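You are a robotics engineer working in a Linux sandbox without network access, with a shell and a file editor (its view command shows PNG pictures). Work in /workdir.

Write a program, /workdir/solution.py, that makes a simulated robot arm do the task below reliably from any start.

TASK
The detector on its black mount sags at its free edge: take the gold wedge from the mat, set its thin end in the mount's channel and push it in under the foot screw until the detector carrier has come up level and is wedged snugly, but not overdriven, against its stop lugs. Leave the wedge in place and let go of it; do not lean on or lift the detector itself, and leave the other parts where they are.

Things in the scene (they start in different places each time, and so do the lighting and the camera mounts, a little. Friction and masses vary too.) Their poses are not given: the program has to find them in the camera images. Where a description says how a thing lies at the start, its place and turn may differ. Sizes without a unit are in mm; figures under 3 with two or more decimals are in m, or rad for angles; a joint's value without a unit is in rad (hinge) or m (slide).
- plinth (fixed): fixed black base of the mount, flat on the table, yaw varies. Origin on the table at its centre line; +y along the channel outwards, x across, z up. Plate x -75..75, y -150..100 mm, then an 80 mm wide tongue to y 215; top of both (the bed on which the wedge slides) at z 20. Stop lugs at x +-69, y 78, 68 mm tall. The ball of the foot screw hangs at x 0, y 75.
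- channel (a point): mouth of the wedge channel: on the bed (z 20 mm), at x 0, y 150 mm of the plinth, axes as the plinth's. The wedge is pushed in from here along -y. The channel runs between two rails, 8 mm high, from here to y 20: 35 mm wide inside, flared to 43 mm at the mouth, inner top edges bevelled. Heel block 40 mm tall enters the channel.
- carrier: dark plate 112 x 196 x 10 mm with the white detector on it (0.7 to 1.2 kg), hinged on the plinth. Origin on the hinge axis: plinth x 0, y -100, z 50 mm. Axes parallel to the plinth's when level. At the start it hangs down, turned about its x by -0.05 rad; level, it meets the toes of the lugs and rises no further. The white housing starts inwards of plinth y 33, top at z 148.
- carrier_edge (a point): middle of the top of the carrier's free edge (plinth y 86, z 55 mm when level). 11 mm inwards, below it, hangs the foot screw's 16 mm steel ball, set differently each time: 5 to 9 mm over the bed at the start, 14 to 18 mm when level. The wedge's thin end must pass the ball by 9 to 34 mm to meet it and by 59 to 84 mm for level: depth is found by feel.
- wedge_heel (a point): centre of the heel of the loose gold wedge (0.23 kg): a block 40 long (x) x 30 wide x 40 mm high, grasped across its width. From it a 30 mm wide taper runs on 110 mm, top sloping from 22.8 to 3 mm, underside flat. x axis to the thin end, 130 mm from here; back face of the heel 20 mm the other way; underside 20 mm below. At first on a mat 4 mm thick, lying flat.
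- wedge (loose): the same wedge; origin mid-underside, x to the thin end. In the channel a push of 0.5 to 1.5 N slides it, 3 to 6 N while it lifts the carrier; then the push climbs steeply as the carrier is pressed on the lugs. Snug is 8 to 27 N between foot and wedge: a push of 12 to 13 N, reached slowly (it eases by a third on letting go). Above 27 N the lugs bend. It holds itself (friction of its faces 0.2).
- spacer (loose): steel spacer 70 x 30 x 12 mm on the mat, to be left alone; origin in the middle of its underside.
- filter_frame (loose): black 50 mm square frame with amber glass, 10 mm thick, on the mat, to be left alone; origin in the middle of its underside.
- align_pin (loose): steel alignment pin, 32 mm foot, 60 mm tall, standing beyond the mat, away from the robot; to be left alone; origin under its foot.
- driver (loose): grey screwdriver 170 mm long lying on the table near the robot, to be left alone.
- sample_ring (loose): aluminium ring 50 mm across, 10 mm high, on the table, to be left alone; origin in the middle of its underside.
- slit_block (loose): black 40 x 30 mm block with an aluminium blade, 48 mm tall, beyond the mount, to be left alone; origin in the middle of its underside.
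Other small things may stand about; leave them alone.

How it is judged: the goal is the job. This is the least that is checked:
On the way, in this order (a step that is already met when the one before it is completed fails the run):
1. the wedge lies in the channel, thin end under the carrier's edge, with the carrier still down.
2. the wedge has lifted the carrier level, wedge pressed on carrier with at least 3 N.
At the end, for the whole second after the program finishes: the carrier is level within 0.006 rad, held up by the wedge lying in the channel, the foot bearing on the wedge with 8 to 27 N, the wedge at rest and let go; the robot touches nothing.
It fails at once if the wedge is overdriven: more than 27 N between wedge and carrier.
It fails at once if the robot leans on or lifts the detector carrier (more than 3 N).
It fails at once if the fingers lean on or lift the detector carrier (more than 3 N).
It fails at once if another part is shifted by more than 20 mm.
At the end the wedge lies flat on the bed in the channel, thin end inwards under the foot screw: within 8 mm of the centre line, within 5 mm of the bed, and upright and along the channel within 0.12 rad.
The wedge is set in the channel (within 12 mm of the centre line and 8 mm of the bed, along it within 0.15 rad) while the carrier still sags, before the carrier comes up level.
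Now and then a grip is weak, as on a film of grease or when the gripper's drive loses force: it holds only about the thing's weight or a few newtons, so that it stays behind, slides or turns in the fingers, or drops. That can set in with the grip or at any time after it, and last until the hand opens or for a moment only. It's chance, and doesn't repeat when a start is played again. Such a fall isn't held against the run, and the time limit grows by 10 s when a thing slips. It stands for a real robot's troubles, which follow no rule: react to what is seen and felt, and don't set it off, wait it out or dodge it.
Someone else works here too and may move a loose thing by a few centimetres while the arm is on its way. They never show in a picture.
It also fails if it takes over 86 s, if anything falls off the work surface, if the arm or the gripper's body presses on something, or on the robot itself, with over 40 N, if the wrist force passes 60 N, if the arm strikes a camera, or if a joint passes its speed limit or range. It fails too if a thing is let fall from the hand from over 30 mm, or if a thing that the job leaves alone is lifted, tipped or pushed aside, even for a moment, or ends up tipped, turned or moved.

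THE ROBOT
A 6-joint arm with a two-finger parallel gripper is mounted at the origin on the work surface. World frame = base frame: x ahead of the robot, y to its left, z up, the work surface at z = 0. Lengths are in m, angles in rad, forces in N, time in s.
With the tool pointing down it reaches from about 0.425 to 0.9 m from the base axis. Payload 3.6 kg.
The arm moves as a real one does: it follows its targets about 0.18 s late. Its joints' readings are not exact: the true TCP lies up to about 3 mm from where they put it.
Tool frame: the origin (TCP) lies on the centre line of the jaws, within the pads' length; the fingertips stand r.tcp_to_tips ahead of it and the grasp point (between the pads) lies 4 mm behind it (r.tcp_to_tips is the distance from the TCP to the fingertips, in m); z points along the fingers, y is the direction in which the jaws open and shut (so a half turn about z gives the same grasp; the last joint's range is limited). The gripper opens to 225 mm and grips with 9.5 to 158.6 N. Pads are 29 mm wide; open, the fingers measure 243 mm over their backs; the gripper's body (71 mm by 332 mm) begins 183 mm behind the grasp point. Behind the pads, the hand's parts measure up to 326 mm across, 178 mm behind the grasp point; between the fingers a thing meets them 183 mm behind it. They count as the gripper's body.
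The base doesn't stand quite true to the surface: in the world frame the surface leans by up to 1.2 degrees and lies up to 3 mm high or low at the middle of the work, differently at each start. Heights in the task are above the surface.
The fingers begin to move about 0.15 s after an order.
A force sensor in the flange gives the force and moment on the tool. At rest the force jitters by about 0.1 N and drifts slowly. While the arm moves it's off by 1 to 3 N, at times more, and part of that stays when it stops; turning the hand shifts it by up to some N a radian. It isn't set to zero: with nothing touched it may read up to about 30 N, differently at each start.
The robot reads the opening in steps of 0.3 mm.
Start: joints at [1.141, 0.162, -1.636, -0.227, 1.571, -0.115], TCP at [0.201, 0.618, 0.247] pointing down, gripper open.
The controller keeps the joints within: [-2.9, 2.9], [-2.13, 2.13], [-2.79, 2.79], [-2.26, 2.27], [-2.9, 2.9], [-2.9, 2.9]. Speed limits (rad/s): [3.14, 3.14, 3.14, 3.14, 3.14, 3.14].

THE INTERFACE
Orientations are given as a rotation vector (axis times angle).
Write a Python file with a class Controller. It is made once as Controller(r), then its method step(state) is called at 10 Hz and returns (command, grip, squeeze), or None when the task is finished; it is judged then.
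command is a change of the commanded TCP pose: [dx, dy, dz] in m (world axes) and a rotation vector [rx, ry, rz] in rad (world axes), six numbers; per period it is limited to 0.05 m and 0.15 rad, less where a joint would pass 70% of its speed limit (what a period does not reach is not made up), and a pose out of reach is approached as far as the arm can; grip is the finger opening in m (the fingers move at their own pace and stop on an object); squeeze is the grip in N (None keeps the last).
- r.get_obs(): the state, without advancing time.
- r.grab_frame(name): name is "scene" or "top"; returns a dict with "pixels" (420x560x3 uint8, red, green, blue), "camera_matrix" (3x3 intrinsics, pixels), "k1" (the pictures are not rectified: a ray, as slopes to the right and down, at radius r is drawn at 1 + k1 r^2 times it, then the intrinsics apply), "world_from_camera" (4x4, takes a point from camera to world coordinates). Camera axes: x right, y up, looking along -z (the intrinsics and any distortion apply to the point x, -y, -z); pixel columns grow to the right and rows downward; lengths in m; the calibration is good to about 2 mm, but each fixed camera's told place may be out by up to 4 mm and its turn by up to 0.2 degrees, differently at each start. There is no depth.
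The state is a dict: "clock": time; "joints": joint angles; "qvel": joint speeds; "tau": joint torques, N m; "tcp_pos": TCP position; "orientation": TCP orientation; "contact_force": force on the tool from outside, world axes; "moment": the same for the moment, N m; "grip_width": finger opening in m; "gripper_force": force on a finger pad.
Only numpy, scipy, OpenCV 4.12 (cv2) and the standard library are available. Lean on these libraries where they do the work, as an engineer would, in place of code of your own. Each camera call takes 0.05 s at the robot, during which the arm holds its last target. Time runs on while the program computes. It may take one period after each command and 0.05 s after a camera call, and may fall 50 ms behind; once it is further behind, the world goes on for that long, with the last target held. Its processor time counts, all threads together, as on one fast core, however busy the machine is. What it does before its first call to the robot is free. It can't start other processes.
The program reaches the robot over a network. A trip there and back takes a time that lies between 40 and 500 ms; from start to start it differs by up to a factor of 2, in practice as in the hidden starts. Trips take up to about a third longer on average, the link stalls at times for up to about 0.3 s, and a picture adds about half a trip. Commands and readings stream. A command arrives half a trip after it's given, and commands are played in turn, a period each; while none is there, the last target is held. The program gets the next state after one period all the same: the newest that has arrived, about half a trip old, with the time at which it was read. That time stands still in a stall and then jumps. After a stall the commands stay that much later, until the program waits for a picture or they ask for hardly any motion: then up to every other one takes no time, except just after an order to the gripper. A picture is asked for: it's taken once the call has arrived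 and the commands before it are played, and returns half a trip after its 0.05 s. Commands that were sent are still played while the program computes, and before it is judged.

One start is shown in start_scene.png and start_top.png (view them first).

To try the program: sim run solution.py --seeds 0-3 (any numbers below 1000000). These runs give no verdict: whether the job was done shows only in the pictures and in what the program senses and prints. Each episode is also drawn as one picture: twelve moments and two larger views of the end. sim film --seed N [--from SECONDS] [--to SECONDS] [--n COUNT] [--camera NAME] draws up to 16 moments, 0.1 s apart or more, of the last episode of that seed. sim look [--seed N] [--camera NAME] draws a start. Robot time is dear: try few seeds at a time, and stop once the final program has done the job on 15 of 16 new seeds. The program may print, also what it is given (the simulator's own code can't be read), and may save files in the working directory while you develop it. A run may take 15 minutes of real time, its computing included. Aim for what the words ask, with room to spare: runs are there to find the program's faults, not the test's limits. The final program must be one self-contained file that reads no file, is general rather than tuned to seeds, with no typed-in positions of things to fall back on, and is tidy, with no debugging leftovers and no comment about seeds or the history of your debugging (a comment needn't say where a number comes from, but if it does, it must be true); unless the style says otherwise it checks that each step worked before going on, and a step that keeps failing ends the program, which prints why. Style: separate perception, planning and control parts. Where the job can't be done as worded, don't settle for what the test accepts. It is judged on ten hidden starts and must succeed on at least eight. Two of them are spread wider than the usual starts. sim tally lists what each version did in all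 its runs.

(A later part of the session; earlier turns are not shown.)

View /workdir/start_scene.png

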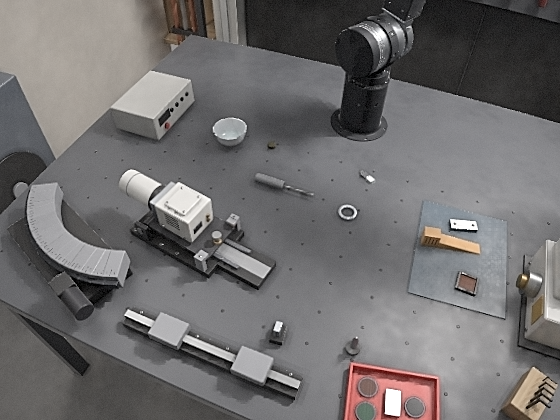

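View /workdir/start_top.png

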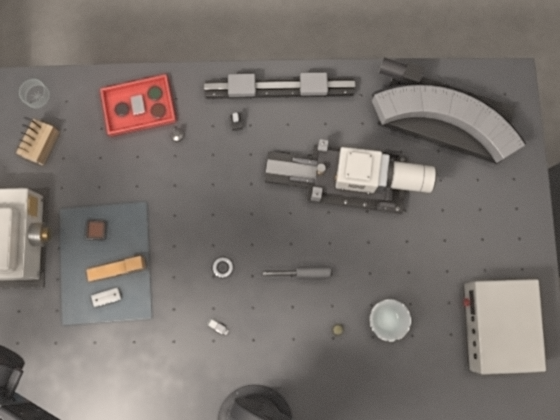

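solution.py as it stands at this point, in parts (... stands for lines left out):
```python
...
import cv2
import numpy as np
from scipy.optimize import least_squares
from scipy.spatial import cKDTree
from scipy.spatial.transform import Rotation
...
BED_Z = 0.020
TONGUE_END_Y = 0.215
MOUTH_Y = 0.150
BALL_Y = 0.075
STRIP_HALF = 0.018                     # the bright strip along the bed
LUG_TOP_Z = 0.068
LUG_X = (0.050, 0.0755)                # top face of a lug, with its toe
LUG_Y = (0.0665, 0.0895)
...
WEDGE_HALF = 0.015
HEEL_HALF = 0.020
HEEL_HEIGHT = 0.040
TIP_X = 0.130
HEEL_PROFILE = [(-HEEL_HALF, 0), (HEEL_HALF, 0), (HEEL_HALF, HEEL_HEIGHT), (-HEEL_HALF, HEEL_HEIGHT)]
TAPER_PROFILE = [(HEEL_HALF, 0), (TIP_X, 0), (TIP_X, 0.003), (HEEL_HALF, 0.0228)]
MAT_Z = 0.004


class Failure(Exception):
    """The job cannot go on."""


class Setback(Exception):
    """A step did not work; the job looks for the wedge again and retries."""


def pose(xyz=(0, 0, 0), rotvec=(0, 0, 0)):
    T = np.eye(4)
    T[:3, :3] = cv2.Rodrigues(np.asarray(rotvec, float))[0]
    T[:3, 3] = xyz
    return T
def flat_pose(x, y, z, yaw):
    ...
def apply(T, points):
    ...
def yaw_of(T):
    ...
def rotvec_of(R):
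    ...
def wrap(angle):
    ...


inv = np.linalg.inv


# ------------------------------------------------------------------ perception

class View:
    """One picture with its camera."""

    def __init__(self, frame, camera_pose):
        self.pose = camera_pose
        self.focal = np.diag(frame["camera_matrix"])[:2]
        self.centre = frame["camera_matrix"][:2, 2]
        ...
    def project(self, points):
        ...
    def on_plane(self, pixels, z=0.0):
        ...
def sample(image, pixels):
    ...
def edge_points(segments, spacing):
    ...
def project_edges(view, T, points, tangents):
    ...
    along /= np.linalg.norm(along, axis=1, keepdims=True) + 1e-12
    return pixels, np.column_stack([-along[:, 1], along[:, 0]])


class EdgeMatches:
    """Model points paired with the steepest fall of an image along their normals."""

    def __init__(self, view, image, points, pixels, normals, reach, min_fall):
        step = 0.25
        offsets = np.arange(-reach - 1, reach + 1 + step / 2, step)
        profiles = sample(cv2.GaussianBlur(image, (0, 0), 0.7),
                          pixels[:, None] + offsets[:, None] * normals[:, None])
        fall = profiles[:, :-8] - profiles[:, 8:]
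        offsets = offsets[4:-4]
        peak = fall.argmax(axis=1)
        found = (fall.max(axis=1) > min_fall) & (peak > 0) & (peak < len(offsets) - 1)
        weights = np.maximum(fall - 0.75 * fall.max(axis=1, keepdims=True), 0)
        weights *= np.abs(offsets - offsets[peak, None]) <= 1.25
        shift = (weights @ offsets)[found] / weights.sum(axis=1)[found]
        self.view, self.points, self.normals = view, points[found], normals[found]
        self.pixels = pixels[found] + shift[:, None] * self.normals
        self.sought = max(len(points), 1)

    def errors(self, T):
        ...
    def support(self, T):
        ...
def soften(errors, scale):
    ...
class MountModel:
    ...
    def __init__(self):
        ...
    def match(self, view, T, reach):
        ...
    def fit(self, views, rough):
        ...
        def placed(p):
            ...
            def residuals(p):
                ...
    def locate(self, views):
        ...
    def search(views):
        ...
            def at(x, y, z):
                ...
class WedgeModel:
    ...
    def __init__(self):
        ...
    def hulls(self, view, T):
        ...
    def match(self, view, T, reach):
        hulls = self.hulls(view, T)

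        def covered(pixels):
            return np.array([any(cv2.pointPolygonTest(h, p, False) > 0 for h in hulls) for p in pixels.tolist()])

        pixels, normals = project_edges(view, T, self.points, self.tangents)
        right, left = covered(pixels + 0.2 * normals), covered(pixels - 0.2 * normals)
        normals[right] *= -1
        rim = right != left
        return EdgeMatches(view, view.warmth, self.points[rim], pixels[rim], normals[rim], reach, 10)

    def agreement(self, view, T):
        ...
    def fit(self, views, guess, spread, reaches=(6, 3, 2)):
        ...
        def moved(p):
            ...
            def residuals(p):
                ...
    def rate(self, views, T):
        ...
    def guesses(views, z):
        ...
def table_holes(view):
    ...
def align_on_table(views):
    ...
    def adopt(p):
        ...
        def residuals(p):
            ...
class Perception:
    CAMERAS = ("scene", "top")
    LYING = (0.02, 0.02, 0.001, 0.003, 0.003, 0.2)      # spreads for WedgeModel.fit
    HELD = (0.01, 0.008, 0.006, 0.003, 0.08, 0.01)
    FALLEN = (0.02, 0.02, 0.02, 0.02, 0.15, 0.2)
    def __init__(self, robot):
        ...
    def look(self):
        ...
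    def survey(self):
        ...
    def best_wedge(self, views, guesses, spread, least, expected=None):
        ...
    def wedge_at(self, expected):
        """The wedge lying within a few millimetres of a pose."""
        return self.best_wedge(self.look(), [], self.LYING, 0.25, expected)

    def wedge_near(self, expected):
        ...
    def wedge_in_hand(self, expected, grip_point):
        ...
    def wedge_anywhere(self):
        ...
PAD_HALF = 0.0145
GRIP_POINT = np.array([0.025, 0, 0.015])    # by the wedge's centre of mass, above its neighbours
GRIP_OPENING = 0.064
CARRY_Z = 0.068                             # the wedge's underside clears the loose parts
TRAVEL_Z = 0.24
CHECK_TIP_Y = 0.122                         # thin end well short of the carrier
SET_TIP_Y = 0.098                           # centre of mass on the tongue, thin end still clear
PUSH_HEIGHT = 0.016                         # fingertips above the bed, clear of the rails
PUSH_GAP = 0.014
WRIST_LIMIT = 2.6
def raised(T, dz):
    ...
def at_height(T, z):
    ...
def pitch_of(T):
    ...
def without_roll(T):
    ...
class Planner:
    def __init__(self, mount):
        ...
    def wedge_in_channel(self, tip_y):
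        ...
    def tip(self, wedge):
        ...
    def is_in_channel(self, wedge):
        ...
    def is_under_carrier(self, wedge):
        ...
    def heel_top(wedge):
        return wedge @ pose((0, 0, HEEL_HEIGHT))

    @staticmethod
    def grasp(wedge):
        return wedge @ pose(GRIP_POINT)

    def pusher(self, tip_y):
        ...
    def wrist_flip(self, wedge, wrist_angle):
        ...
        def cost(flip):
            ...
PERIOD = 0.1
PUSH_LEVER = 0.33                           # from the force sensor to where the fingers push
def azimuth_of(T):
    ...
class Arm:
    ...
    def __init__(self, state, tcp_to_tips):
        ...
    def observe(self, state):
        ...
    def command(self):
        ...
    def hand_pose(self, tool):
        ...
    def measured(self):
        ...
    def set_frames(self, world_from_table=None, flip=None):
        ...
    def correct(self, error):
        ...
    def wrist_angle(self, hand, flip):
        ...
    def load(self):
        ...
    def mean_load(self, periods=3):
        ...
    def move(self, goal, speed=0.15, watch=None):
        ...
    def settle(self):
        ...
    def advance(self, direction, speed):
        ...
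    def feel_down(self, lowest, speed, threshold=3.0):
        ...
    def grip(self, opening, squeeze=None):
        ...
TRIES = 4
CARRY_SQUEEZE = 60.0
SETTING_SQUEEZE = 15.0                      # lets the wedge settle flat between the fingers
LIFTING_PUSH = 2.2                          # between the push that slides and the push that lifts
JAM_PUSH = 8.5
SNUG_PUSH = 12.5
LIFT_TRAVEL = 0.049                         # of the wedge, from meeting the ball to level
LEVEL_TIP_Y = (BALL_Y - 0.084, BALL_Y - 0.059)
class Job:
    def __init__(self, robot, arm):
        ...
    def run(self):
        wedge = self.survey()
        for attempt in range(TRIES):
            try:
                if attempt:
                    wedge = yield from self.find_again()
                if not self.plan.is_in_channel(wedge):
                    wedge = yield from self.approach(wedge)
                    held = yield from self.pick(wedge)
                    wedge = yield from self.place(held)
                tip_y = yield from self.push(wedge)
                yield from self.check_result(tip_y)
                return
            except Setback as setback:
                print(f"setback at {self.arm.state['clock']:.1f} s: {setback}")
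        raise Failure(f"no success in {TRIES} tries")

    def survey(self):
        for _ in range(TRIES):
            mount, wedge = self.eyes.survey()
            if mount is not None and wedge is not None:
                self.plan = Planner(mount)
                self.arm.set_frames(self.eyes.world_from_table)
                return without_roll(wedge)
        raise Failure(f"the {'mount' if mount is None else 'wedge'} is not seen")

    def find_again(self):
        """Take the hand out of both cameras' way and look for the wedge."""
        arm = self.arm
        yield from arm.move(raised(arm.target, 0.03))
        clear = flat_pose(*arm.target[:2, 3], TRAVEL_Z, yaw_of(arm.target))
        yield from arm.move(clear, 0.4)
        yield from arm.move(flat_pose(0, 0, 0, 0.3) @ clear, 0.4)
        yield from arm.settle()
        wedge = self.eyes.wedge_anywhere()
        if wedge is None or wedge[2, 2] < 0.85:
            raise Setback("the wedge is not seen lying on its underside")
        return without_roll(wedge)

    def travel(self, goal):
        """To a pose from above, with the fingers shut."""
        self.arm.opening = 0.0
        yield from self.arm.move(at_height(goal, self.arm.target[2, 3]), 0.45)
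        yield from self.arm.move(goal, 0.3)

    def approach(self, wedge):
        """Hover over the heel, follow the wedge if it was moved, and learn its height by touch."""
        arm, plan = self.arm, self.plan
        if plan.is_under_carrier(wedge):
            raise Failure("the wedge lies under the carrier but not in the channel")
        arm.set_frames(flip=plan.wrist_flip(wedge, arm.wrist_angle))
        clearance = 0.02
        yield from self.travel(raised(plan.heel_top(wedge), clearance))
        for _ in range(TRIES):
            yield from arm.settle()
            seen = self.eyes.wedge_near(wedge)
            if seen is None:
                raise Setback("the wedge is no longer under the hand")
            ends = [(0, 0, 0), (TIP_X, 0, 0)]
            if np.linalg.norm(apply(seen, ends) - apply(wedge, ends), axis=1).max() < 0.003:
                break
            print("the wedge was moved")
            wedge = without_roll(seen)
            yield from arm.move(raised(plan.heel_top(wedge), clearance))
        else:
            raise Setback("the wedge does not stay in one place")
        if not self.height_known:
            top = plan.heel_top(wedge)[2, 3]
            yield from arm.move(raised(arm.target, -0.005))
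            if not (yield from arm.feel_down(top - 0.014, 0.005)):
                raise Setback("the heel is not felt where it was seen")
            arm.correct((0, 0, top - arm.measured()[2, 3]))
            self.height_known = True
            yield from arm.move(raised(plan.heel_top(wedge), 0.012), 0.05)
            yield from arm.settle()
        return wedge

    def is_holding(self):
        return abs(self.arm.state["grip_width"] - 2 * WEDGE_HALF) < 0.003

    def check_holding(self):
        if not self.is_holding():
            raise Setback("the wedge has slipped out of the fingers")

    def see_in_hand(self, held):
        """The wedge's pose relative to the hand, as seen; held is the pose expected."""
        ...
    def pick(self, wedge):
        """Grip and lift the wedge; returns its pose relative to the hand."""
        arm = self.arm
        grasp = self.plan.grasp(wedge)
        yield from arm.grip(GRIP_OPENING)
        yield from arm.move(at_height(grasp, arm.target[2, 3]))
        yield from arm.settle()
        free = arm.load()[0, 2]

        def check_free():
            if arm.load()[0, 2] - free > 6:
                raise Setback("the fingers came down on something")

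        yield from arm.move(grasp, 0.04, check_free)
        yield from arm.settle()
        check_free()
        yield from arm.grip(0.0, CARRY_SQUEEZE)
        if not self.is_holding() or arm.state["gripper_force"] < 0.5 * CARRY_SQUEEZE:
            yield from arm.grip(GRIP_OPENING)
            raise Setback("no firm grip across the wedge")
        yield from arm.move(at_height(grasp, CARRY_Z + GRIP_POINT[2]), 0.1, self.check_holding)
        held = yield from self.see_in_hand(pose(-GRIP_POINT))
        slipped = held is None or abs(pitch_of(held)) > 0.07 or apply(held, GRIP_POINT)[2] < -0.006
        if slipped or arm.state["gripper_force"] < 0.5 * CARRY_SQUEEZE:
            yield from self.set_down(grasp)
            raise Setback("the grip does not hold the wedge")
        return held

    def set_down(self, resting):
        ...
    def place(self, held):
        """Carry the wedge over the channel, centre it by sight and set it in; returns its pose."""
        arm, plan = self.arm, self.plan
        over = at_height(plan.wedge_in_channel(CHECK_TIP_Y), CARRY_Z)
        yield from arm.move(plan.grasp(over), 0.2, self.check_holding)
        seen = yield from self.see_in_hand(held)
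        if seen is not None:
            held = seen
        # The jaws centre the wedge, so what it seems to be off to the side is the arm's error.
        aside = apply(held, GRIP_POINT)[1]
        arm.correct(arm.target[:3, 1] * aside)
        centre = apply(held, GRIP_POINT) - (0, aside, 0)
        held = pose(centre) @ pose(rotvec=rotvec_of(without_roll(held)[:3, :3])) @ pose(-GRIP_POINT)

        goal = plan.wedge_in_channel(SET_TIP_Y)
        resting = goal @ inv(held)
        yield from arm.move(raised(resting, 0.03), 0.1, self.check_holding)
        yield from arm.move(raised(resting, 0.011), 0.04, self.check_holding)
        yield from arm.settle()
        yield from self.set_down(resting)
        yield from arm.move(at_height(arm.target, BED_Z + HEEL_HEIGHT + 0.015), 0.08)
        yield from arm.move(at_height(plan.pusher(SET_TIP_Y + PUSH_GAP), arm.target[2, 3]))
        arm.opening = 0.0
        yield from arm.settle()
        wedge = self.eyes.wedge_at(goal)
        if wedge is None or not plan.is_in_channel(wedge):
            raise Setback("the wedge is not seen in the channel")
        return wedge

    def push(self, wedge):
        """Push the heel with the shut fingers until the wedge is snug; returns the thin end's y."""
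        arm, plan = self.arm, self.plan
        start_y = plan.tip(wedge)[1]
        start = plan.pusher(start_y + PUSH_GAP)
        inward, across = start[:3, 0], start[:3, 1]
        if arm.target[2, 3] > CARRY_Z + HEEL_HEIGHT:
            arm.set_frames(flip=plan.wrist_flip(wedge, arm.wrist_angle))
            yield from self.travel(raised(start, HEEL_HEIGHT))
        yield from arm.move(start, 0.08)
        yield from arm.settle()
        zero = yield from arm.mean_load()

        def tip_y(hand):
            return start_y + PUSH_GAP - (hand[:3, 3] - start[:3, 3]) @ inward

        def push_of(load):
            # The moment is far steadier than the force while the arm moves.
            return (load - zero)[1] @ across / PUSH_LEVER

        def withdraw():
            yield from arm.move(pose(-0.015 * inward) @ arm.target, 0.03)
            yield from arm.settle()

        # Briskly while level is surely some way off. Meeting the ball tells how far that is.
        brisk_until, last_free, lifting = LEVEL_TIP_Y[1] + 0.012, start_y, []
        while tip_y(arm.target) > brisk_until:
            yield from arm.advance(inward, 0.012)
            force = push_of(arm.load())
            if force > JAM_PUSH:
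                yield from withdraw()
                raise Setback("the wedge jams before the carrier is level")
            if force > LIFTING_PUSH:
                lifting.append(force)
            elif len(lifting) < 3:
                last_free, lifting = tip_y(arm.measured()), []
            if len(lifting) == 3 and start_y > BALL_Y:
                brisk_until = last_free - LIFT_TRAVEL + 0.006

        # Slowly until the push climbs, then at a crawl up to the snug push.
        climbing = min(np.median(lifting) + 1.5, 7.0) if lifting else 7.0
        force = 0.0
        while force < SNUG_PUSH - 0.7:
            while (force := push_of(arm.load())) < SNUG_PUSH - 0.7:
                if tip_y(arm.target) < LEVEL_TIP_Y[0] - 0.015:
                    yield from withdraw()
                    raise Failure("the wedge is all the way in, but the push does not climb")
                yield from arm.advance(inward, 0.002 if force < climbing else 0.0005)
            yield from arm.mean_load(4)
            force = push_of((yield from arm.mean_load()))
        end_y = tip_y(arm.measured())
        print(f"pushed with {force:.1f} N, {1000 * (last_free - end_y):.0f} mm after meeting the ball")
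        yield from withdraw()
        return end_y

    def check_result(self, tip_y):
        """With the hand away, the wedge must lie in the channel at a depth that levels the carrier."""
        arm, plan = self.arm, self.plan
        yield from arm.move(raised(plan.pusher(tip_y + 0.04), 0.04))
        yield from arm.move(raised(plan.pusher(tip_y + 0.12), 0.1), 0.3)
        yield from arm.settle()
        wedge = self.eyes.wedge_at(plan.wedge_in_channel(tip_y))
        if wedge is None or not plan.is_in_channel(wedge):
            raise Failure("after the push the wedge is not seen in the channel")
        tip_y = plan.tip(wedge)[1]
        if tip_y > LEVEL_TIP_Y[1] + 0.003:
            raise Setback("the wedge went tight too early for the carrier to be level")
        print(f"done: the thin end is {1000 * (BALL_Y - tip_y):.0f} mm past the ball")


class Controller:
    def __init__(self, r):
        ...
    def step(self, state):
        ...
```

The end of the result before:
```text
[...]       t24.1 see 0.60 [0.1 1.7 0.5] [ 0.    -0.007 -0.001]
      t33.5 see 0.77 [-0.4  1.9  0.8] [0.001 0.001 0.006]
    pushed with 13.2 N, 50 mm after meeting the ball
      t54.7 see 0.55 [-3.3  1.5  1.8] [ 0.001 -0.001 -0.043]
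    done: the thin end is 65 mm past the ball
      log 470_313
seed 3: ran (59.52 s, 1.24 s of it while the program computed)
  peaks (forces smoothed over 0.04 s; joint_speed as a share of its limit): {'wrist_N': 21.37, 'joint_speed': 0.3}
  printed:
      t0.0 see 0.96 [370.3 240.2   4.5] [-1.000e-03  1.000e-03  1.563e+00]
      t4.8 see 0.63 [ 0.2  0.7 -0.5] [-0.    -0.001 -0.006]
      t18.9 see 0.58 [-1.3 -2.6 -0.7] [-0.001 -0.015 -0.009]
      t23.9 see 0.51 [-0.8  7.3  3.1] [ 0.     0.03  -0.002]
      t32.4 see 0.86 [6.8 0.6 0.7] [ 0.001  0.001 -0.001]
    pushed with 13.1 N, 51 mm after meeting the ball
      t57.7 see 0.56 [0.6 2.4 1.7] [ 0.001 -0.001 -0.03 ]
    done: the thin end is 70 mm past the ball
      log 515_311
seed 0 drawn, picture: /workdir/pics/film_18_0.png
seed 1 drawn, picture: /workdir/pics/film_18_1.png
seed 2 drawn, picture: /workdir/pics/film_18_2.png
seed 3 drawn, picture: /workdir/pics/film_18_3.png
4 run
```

```bash
cd /workdir; cat > b.py <<'E'
from solution import *
import pickle,sys
np.set_printoptions(precision=1,suppress=True,linewidth=200)
rows=[]
for n in sys.argv[1:]:
    log,fr,M,cams=pickle.load(open('data/run_%s.pkl'%n,'rb'))
    print('==',n);last=None;seg=[]
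    for l in log:
        t='/'.join(l['tag'].split('/')[:2])
        if t!=last: seg.append((t,[]));last=t
        seg[-1][1].append(l)
    if n==sys.argv[1]:
      for t,ls in seg:
        F=np.array([l['load'][0] for l in ls]);print('%5.1f %-28s'%(ls[0]['clock'],t),apply(inv(M),ls[-1]['meas'][:3,3])*1e3,np.ptp(F,axis=0))
    P=[l for l in log if l['tag'].startswith('push/') and 'mean_load' in l['tag']];z=np.mean([l['load'] for l in P[:3]],0)
    Q=[l for l in log if l['tag'].startswith('push/') and l['clock']>P[2]['clock']]
    m=np.array([(l['load']-z)[1]@M[:3,0]/.33 for l in Q]);f=np.array([(l['load']-z)[0]@M[:3,1] for l in Q]);g=np.array([2*l['gripper_force'] for l in Q])
    print('peak moment %.1f force %.1f pad %.1f | hold'%(m.max(),f.max(),g.max()),np.array([(P[-1]['load']-z)[1]@M[:3,0]/.33,*(P[-1]['load']-z)[0]@M[:3,:3],2*P[-1]['gripper_force']]),'end',m[-1].round(1),f[-1].round(1))
    if n==sys.argv[1]: print(m[-110:])
    r=[]
    for t,c,f in fr[:2]+fr[-2:]:
        v=View(f,cams[c]);p=v.project(apply(M,(0,.09,.05))).astype(int)
        r.append(cv2.warpAffine(f['pixels'][:,:,::-1],np.array([[3.5,0,220-3.5*p[0]],[0,3.5,190-3.5*p[1]]]),(440,340),flags=cv2.INTER_CUBIC))
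    rows.append(np.hstack([r[0],r[2],r[1],r[3]]))
cv2.imwrite('v.png',np.vstack(rows))
E
python3 b.py 467_261 636_107 470_313 515_311
```

View /workdir/v.png

```text
== 467_261
  0.0 approach/travel              [ 25.5 430.2 141.9] [4.  5.6 5. ]
  4.9 approach/settle              [ 24.2 428.5  67.5] [2.3 1.6 2.7]
  5.6 approach/move                [ 22.6 429.6  66.2] [0.2 0.2 0.3]
  6.6 approach/feel_down           [ 24.3 430.6  41.9] [ 4.7  2.1 17.1]
 11.6 approach/move                [ 24.3 430.6  45.7] [8.9 1.7 1.4]
 12.3 approach/settle              [ 21.5 429.6  56.2] [ 3.   2.  15.8]
 12.9 pick/grip                    [ 22.4 430.   58.2] [0.4 0.3 0.5]
 13.8 pick/move                    [ 22.4 430.   58.2] [0.4 0.2 1. ]
 14.3 pick/settle                  [ 21.7 454.5  58.5] [0.9 2.6 1.3]
 15.0 pick/move                    [ 21.7 454.6  29.5] [1.2 1.2 1.3]
 16.7 pick/settle                  [ 21.7 454.5  21.6] [0.7 1.  0.5]
 17.2 pick/grip                    [ 21.7 454.6  21.2] [0.3 0.3 0.5]
 18.0 pick/move                    [ 21.  454.8  55.6] [1.7 2.6 5.4]
 19.2 pick/see_in_hand             [ 21.1 455.3  83.2] [1.3 0.9 1.3]
 20.8 place/move                   [  3.  245.3  85.3] [ 9.5 18.1  2.6]
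 24.6 place/see_in_hand            [  0.1 227.6  83.7] [1.9 1.  0.7]
 26.4 place/move                   [  0.1 196.   60.3] [1.1 2.5 1.3]
 28.3 place/settle                 [  0.1 195.8  48.3] [1.1 0.2 0.7]
 28.9 place/set_down               [  0.8 195.9  36.3] [ 4.6  2.3 17.9]
 32.8 place/move                   [  0.6 239.1  77. ] [3.  3.2 3.5]
 34.9 place/settle                 [  0.1 275.5  75.5] [1.5 1.9 0.9]
 35.5 push/move                    [  0.8 277.4  56.8] [1.5 1.5 2.6]
 37.3 push/settle                  [  0.  277.5  37. ] [0.6 1.  1.3]
 37.8 push/mean_load               [  0.1 277.5  36.6] [0.2 0.1 0.3]
 38.1 push/advance                 [  0.2 174.   36.5] [ 3.4 12.   4.2]
 54.4 push/mean_load               [  0.2 173.9  36.5] [1.1 0.6 1. ]
 55.1 push/withdraw                [ -0.4 187.3  37.1] [ 2.4 13.4  4.4]
 56.7 check_result/move            [  0.2 237.6  93.9] [2.1 2.6 2.9]
 58.4 check_result/settle          [ -0.  293.5 136. ] [1.7 2.  1.6]
 59.1                              [ -0.  293.8 136.3] [0. 0. 0.]
peak moment 12.6 force 13.1 pad 12.4 | hold [12.5 -1.6 13.   3.1 12.4] end 0.0 0.7
[ 3.4  3.3  3.3  3.3  3.3  3.3  3.3  3.2  3.1  3.1  3.1  3.1  3.1  3.1  3.2  3.1  3.2  3.1  3.1  3.2  3.1  3.2  3.2  3.1  3.1  3.1  3.1  3.   3.2  3.1  3.1  3.1  3.1  3.3  3.9  4.3  5.3  5.5  6.5
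  6.7  7.9  8.5  7.   7.2  7.7  8.1  8.6  7.8  8.3  8.5  8.5  8.7  8.9  9.1  9.3  9.4  9.7 10.2  8.   8.4  8.8  9.2  9.6  9.9 10.5  9.9 10.1 10.2 10.3 10.5 10.5 10.7 10.9 11.1 11.2 11.3 11.5  9.2
  9.   9.3  9.6 10.2 10.6 10.9 11.5 11.8 12.3 12.6 12.  12.1 12.4 12.5 12.5 12.5 12.5 12.6 12.5 12.5 12.5 12.5 12.5  0.1 -0.1  0.  -0.  -0.   0.   0.1  0.1  0. ]
== 636_107
peak moment 12.5 force 12.6 pad 12.4 | hold [12.5 -1.3 12.4  5.9 12.4] end 0.1 -0.1
== 470_313
peak moment 13.3 force 13.4 pad 13.1 | hold [13.1 -0.6 13.2  2.2 13. ] end 0.1 -0.5
== 515_311
peak moment 13.2 force 13.0 pad 12.7 | hold [13.1 -1.3 12.8  4.  12.7] end 0.0 -0.3
```

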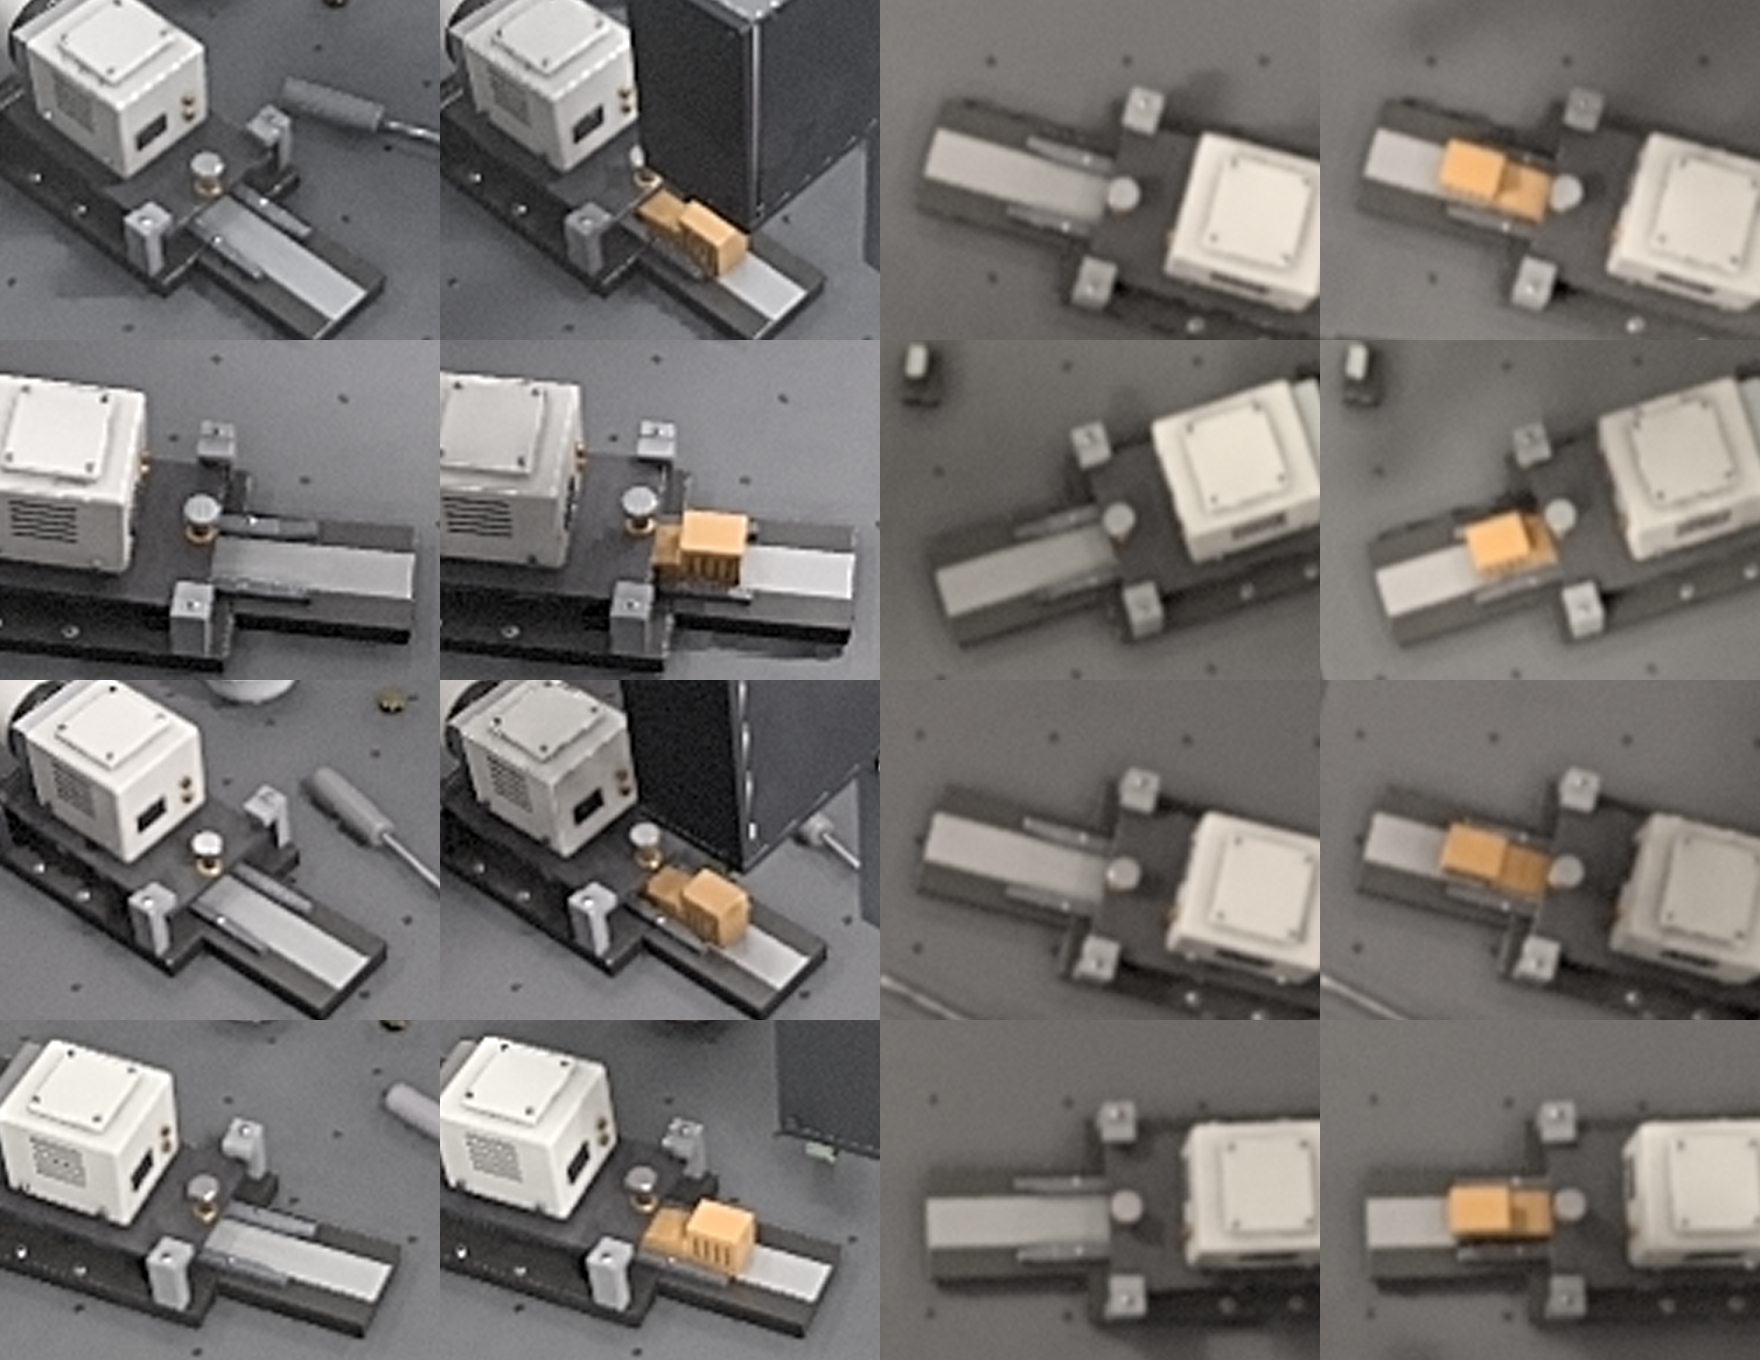

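```bash
cd /workdir; cat > c.py <<'E'
from solution import *
import pickle,sys
np.set_printoptions(precision=1,suppress=True,linewidth=200)
rows=[]
for n in sys.argv[1:]:
    log,fr,M,cams=pickle.load(open('data/run_%s.pkl'%n,'rb'))
    r=[]
    for k,z in ((-3,.028),(-1,.06),(-4,.028)):
        t,c,f=fr[k];v=View(f,cams[c])
        x,y=np.meshgrid(np.arange(-.04,.04,.00025),np.arange(.08,.22,.00025),indexing='ij');uv=v.project(apply(M,np.dstack([x,y,0*x+z])))
        im=cv2.remap(f['pixels'][:,:,::-1],uv.astype('float32'),None,cv2.INTER_CUBIC).copy()
        for xx in(-.015,.015): im[int((xx+.04)/.00025),::4]=(255,0,0)
        r.append(im)
        if k==-3:
            for nm,I in(('warm',v.warmth),('R',f['pixels'][...,0].astype('float32')),('G',f['pixels'][...,1].astype('float32'))):
                p=cv2.remap(I,uv.astype('float32'),None,cv2.INTER_CUBIC)[:,140:240].mean(1);g=p[12:]-p[:-12];print(n,nm,(g.argmax()+6)/4-40,(g.argmin()+6)/4-40)
    rows.append(np.hstack(r))
cv2.imwrite('v.png',np.vstack(rows))
E
python3 c.py 467_261 636_107 470_313 515_311
```

View /workdir/v.png

```text
467_261 warm -15.75 17.25
467_261 R -15.5 16.0
467_261 G -30.0 16.0
636_107 warm -15.25 17.75
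636_107 R -30.25 16.5
636_107 G -30.5 16.5
470_313 warm -14.25 17.75
470_313 R -29.5 16.75
470_313 G -29.75 16.75
515_311 warm -16.25 17.0
515_311 R -15.5 16.0
515_311 G -15.25 16.0
```

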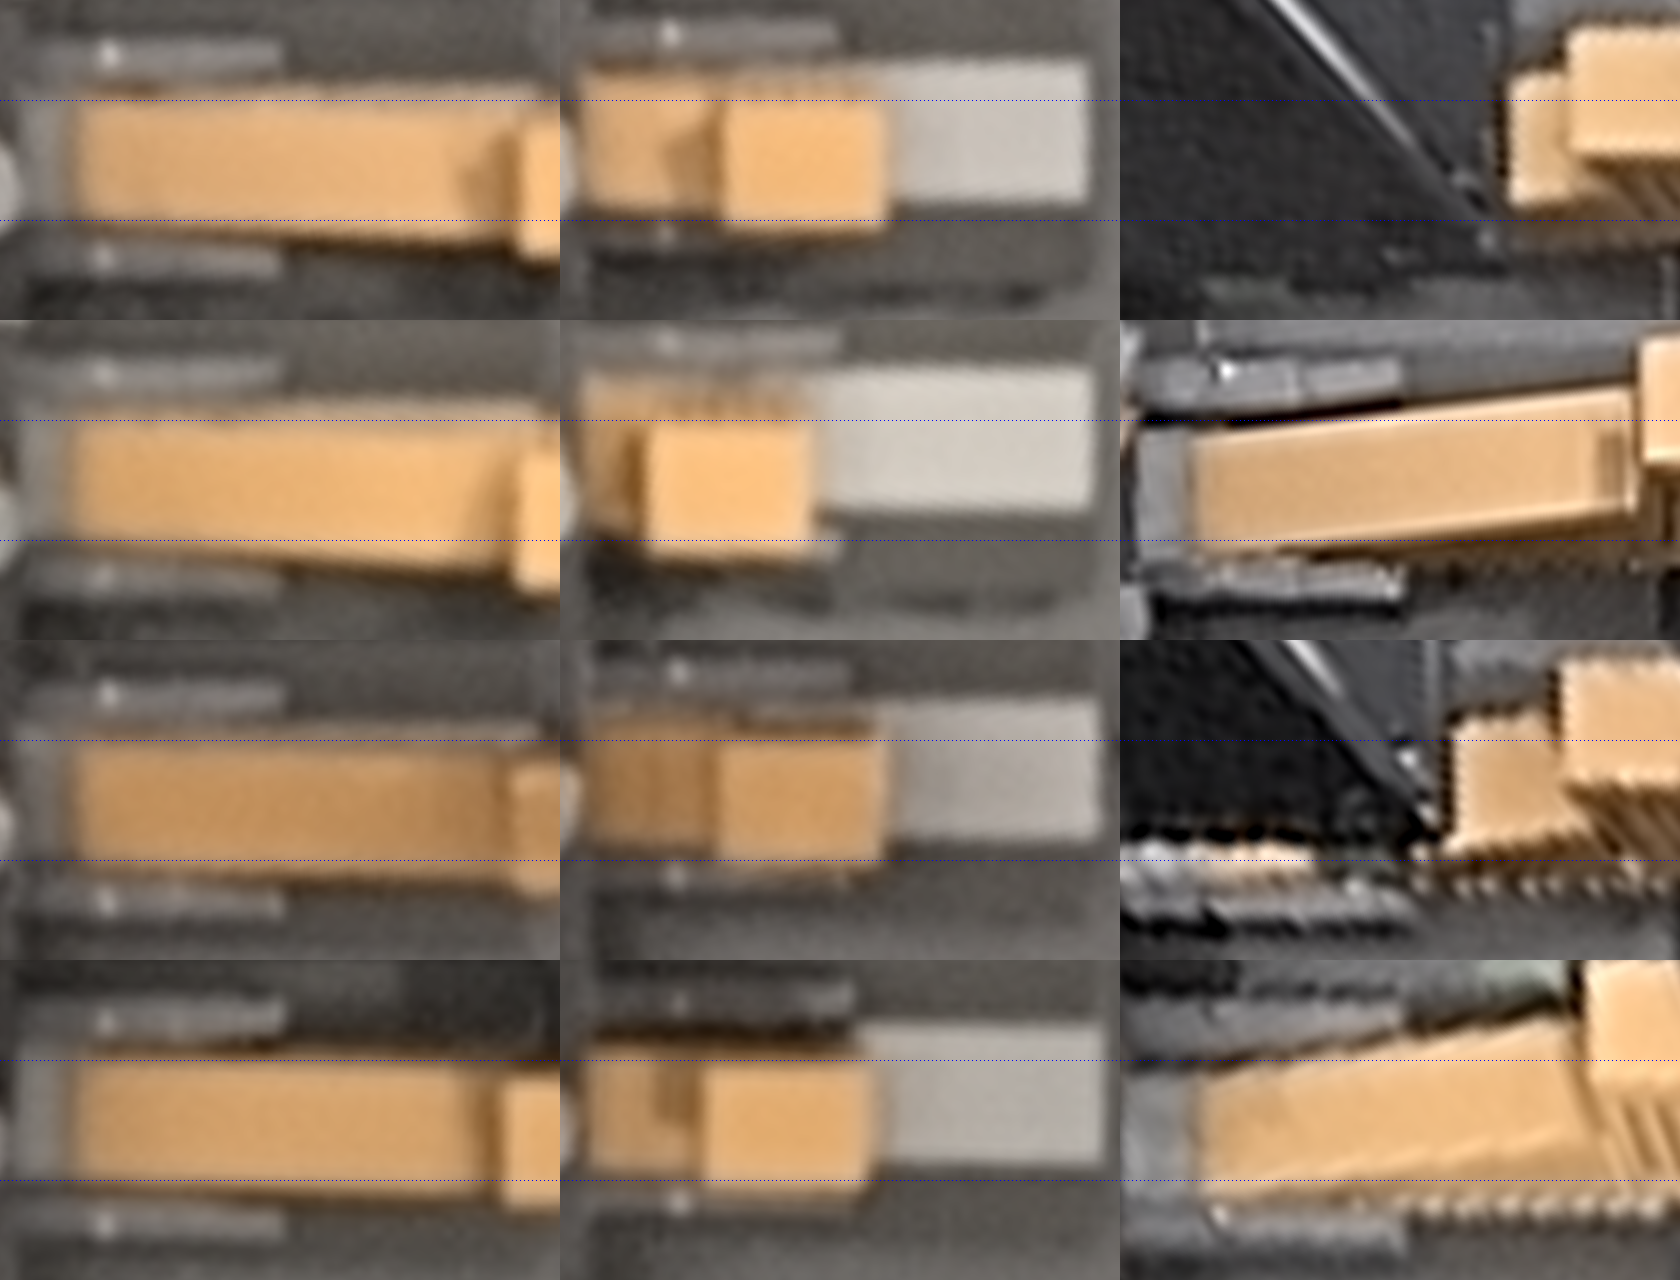

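```bash
cd /workdir; python3 - <<'E'
s=open('solution.py').read()
def rep(a,b):
    global s
    assert s.count(a)==1,(s.count(a),a)
    s=s.replace(a,b)
rep("reach, min_fall):","reach, min_fall, bleed=0.0):")
rep("+ shift[:, None] * self.normals","+ (shift[:, None] - bleed) * self.normals")
rep("normals[rim], reach, 10)","normals[rim], reach, 10, COLOUR_BLEED)")
rep("class View:",'COLOUR_BLEED = 0.3                     # pixels by which colour spreads beyond an outline\n\n\nclass View:')
rep('''    """A step did not work; the job looks for the wedge again and retries."""
''','''    """A step did not work; the job is taken up again from wherever the wedge is."""

    def __init__(self, why, wedge=None):
        super().__init__(why)
        self.wedge = wedge             # about where it lies, if that is known
''')
rep('''                if attempt:
''','''                if wedge is None:
''')
rep("for attempt in range(TRIES):","for _ in range(TRIES):")
rep('''{setback}")
''','''{setback}")
                wedge = setback.wedge
''')
rep('''        """To a pose from above, with the fingers shut."""
        self.arm.opening = 0.0
        yield from self.arm.move(at_height(goal, self.arm.target[2, 3]), 0.45)
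        yield from self.arm.move(goal, 0.3)
''','''        """To a pose from above."""
        arm = self.arm
        if arm.target[2, 3] < goal[2, 3]:
            yield from arm.move(at_height(arm.target, goal[2, 3]), 0.1)
        yield from arm.move(at_height(goal, arm.target[2, 3]), 0.5)
        yield from arm.move(goal, 0.35)
''')
rep('''        clearance = 0.02
''','''        arm.opening = GRIP_OPENING if self.height_known else 0.0
        clearance = 0.02
''')
rep('''            yield from self.travel(raised(start, HEEL''','''            arm.opening = 0.0
            yield from self.travel(raised(start, HEEL''')
rep('''            yield from arm.settle()
        return wedge

    def is_holding''','''        return wedge

    def is_holding''')
rep('''        yield from arm.grip(GRIP_OPENING)
        yield from arm.move(at_height(grasp, arm.target[2, 3]))
        yield from arm.settle()
''','''        yield from arm.grip(GRIP_OPENING)
        yield from arm.move(at_height(grasp, arm.target[2, 3]))
        yield from arm.settle()
''')
rep('''"no firm grip across the wedge")''','''"no firm grip across the wedge", wedge if holding else None)''')
rep('''        if not self.is_holding() or arm.state["gripper_force"] < 0.5 * CARRY_SQUEEZE:''','''        holding = self.is_holding()
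        if not holding or not self.is_firm():''')
rep('''        yield from arm.move(at_height(grasp, CARRY_Z + GRIP_POINT[2]), 0.1, self.check_holding)
        held = yield from self.see_in_hand(pose(-GRIP_POINT))
''','''        try:
            yield from arm.move(at_height(grasp, CARRY_Z + GRIP_POINT[2]), 0.1, self.check_holding)
            held = yield from self.see_in_hand(pose(-GRIP_POINT))
        except Setback as setback:
            raise Setback(str(setback), wedge) from None
''')
rep('''if slipped or arm.state["gripper_force"] < 0.5 * CARRY_SQUEEZE:''','''if slipped or not self.is_firm():''')
rep('''does not hold the wedge")''','''does not hold the wedge", wedge)''')
rep('''    def check_holding(self):''','''    def is_firm(self):
        return self.arm.state["gripper_force"] > 0.5 * CARRY_SQUEEZE

    def check_holding(self):''')
rep("top - 0.014, 0.005)","top - 0.014, 0.006)")
rep("arm.advance(inward, 0.012)","arm.advance(inward, 0.015)")
rep("0.002 if force < climbing else 0.0005)","0.002 if force < climbing else 0.001 if force < 9 else 0.0005)")
rep('''        yield from arm.move(raised(plan.pusher(tip_y + 0.04), 0.04))
        yield from arm.move(raised(plan.pusher(tip_y + 0.12), 0.1), 0.3)
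''','''        yield from arm.move(raised(plan.pusher(tip_y + 0.13), 0.1), 0.25)
''')
rep('''        """The wedge lying within a few millimetres of a pose."""
        return self.best_wedge(self.look(), [], self.LYING, 0.25, expected)''','''        """The wedge lying within a few millimetres of a pose."""
        return self.best_wedge(self.look(), [], self.PLACED, 0.25, expected)''')
rep("    HELD = ","    PLACED = (0.01, 0.005, 0.003, 0.003, 0.01, 0.02)\n    HELD = ")
open('solution.py','w').write(s)
E
cat > t3.py <<'E'
import solution
from solution import *
import pickle,glob
np.set_printoptions(precision=3,suppress=True,linewidth=200)
class R:
    def grab_frame(s,n): return s.f[n]
r=R()
for bl in(0,.3,.5):
  solution.COLOUR_BLEED=bl;E=[[],[]];out=[]
  for fn in sorted(glob.glob('data/run_*.pkl')):
    log,fr,M,cams=pickle.load(open(fn,'rb'));P=Perception(r);P.cameras=cams;pl=Planner(M);o=[]
    for k,y in((-4,.098),(-2,None)):
        r.f={c:f for t,c,f in fr[k:][:2]};y=y or apply(inv(M),[l for l in log if 'push' in l['tag'] and 'mean' in l['tag']][-1]['meas'][:3,3])[1]-.1645
        T=P.wedge_at(pl.wedge_in_channel(y));o+=[*pl.tip(T)*1e3,*apply(inv(M),T[:3,3])[[0,2]]*1e3,P.model.rate(P.look(),T)]
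        for i,v in enumerate(P.look()):E[i]+=list(P.model.match(v,T,2).errors(T))
    out.append(o)
  print(bl,[np.mean(np.clip(e,-1.2,1.2)).round(2) for e in E]);print(np.array(out).round(2))
E
python3 t3.py
```

```text
0 [np.float64(0.27), np.float64(0.09)]
[[ 0.75 98.62 21.45  2.73 21.53  0.75 -3.33 10.58 25.69  1.78 23.96  0.49]
 [ 2.58 98.52 20.56  2.03 21.23  0.79 -2.03  9.51 22.77  1.29 21.95  0.56]
 [ 0.29 97.64 21.15  1.17 21.98  0.87 -0.22  4.9  23.3   2.44 22.1   0.56]
 [ 1.14 97.95 21.94  2.87 21.59  0.95 -0.49 -7.79 23.79  2.52 23.77  0.46]]
0.3 [np.float64(0.46), np.float64(0.35)]
[[ 0.82 98.77 20.    3.04 21.57  0.72 -2.08  9.89 25.72  1.23 24.31  0.46]
 [ 2.42 98.44 20.22  1.42 21.18  0.75 -2.18  8.44 21.83  0.68 21.23  0.51]
 [ 1.09 93.75 19.22  0.23 20.25  0.79 -1.09  4.09 23.13  1.58 21.82  0.52]
 [ 1.73 98.29 19.81  2.84 21.21  0.92  1.06 -8.48 23.35  2.25 22.53  0.44]]
0.5 [np.float64(0.55), np.float64(0.44)]
[[ 0.84 98.54 18.99  3.32 21.05  0.68 -1.4   9.28 25.07  0.69 23.89  0.44]
 [ 2.16 98.15 19.94  0.59 21.3   0.71 -2.25  7.85 21.08  0.28 20.83  0.49]
 [ 1.59 92.9  18.3  -0.32 18.99  0.76 -1.51  3.62 23.5   0.86 22.17  0.47]
 [ 1.97 98.51 18.84  2.89 20.88  0.91  1.7  -8.91 24.31  1.64 23.51  0.44]]
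```

```bash
cd /workdir; python3 - <<'E'
s=open('solution.py').read()
s=s.replace("reach, min_fall, bleed=0.0):","reach, min_fall):").replace("(shift[:, None] - bleed)","shift[:, None]").replace(", COLOUR_BLEED)",")").replace('COLOUR_BLEED = 0.3                     # pixels by which colour spreads beyond an outline\n\n\n','')
s=s.replace("PLACED = (0.01, 0.005, 0.003, 0.003, 0.01, 0.02)","PLACED = (0.01, 0.005, 0.001, 0.003, 0.003, 0.015)")
open('solution.py','w').write(s)
E
cat solution.py dev.py > d.py; sim run d.py --seeds 4-11 | grep -v drawn
```

```text
seed 4: ran (49.35 s, 1.18 s of it while the program computed)
  peaks (forces smoothed over 0.04 s; joint_speed as a share of its limit): {'wrist_N': 21.46, 'joint_speed': 0.24}
  printed:
      t0.0 see 0.99 [507.7 398.2   5.7] [-0.002 -0.002 -1.763]
      t4.4 see 0.88 [ 0.2 -0.6  0.6] [ 0.    -0.002  0.015]
      t15.3 see 0.71 [ 2.4 -2.5 -0.5] [ 0.    -0.006  0.001]
      t19.8 see 0.57 [1.9 2.2 0.4] [-0.    -0.001 -0.007]
      t27.6 see 0.62 [0.4 1.8 1.5] [-0.    -0.001 -0.007]
    pushed with 12.2 N, 51 mm after meeting the ball
      t47.5 see 0.29 [-0.3  2.3  0.6] [-0.    -0.    -0.007]
    done: the thin end is 80 mm past the ball
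      log 548_228
seed 5: ran (57.83 s, 1.23 s of it while the program computed)
  peaks (forces smoothed over 0.04 s; joint_speed as a share of its limit): {'wrist_N': 31.92, 'joint_speed': 0.28}
  printed:
      t0.0 see 0.93 [386.9 264.    5.2] [ 1.000e-03 -1.000e-03 -1.116e+00]
      t6.4 see 0.85 [-0.1 -0.   0.1] [0.001 0.001 0.001]
      t19.4 see 0.67 [0.5 2.1 0.2] [ 0.001 -0.001 -0.023]
      t23.9 see 0.46 [-0.3  0.2  0.7] [-0.     0.006  0.002]
      t33.9 see 0.54 [0.1 2.8 0.7] [ 0.001 -0.    -0.005]
    pushed with 12.4 N, 52 mm after meeting the ball
      t55.6 see 0.38 [-1.1  1.   0. ] [ 0.    -0.001 -0.015]
    done: the thin end is 82 mm past the ball
      log 662_197
seed 6: ran (46.94 s, 1.36 s of it while the program computed)
  peaks (forces smoothed over 0.04 s; joint_speed as a share of its limit): {'wrist_N': 21.46, 'joint_speed': 0.42}
  printed:
      t0.0 see 0.98 [436.6 412.1   6.1] [-1.000e-03 -1.000e-03 -1.329e+00]
      t4.2 see 0.94 [ 0.1 -0.2  0.4] [-0.     0.001  0.003]
      t15.0 see 0.69 [ 0.3 -0.4  1.4] [ 0.     0.011 -0.008]
      t19.1 see 0.60 [ 2.3  1.8 -0.3] [-0.    -0.013 -0.004]
      t26.0 see 0.89 [0.  0.7 1.8] [ 0.    -0.001 -0.009]
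    pushed with 11.9 N, 51 mm after meeting the ball
      t45.0 see 0.51 [1.8 1.  1.9] [-0.    -0.001 -0.017]
    done: the thin end is 66 mm past the ball
      log 445_171
seed 7: ran (52.25 s, 1.17 s of it while the program computed)
  peaks (forces smoothed over 0.04 s; joint_speed as a share of its limit): {'wrist_N': 29.66, 'joint_speed': 0.31}
  printed:
      t0.0 see 0.97 [384.9 297.9   4.4] [-0.    -0.001  0.94 ]
      t4.6 see 0.64 [ 0.7 -1.3  1.2] [ 0.    -0.     0.006]
      t16.9 see 0.62 [-2.1  0.7  1.3] [-0.001 -0.015 -0.014]
      t21.7 see 0.48 [-2.2  1.3  2.3] [-0.     0.041 -0.008]
      t30.9 see 0.58 [-0.8  2.4  0.9] [ 0.001 -0.001 -0.007]
    pushed with 12.5 N, 50 mm after meeting the ball
      t50.3 see 0.54 [ 0.8 -0.1  1.3] [ 0.    -0.001  0.004]
    done: the thin end is 67 mm past the ball
      log 580_159
seed 8: ran (53.88 s, 1.18 s of it while the program computed)
  peaks (forces smoothed over 0.04 s; joint_speed as a share of its limit): {'wrist_N': 29.14, 'joint_speed': 0.39}
  printed:
      t0.0 see 0.93 [399.3 166.8   5. ] [ 0.    -0.     1.753]
      t5.3 see 0.50 [-0.1  0.5 -0.3] [-0.001  0.001 -0.001]
      t17.6 see 0.52 [-0.2 -2.9  0.5] [-0.001  0.009  0.007]
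      t23.1 see 0.55 [ 1.5  5.8 -1.4] [-0.    -0.035 -0.007]
      t32.9 see 0.91 [0.2 2.8 2.5] [-0.001 -0.005 -0.021]
    pushed with 12.3 N, 52 mm after meeting the ball
      t51.7 see 0.46 [1.6 2.7 2.1] [-0.    -0.002 -0.01 ]
    done: the thin end is 66 mm past the ball
      log 499_164
seed 9: ran (50.66 s, 1.19 s of it while the program computed)
  peaks (forces smoothed over 0.04 s; joint_speed as a share of its limit): {'wrist_N': 23.69, 'joint_speed': 0.38}
  printed:
      t0.0 see 0.93 [433.4 271.1   4.9] [-0.002 -0.     1.792]
      t4.5 see 0.60 [ 1.1  1.  -0.1] [-0.001  0.     0.001]
      t16.8 see 0.52 [ 0.6 -3.1 -0.4] [-0.001  0.012 -0.003]
      t22.0 see 0.57 [-8.5  7.1  0. ] [ 0.    -0.003 -0.002]
      t29.2 see 0.94 [-0.1  1.1  1.7] [ 0.001  0.    -0.007]
    pushed with 12.4 N, 51 mm after meeting the ball
      t48.7 see 0.50 [-1.9 -0.2  1.4] [ 0.001 -0.    -0.009]
    done: the thin end is 73 mm past the ball
      log 528_236
seed 10: ran (54.63 s, 1.17 s of it while the program computed)
  peaks (forces smoothed over 0.04 s; joint_speed as a share of its limit): {'wrist_N': 34.58, 'joint_speed': 0.34}
  printed:
      t0.0 see 0.96 [395.1 200.9   5.6] [ 0.003 -0.     1.471]
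      t5.0 see 0.53 [0.9 1.2 0.5] [ 0.    -0.002 -0.018]
      t16.6 see 0.54 [-0.2 -0.1  0.3] [ 0.001 -0.021 -0.017]
      t22.2 see 0.53 [-9.1  2.4  2.4] [-0.    -0.011 -0.001]
      t31.7 see 0.58 [-0.4  2.5  0.8] [ 0.    -0.001 -0.002]
    pushed with 11.9 N, 52 mm after meeting the ball
      t52.4 see 0.39 [-2.1  1.   2. ] [-0.001 -0.    -0.014]
    done: the thin end is 76 mm past the ball
      log 576_196
seed 11: ran (56.47 s, 1.42 s of it while the program computed)
  peaks (forces smoothed over 0.04 s; joint_speed as a share of its limit): {'wrist_N': 26.88, 'joint_speed': 0.42}
  printed:
      t0.0 see 0.89 [434.4 276.2   5.9] [-0.002 -0.002 -1.282]
      t5.1 see 0.86 [0.2 0.1 0.2] [-0.001 -0.002 -0.001]
      t19.2 see 0.58 [ 0.9 -2.3 -1.5] [-0.001 -0.003 -0.004]
      t22.7 see 0.54 [-1.1  1.8  2.3] [-0.001  0.004 -0.014]
      t32.2 see 0.57 [-0.1  1.6  1.5] [ 0. -0.  0.]
    pushed with 11.9 N, 51 mm after meeting the ball
      t54.4 see 0.38 [1.5 1.4 2.2] [ 0.001 -0.002 -0.021]
    done: the thin end is 81 mm past the ball
      log 510_155
8 run
```

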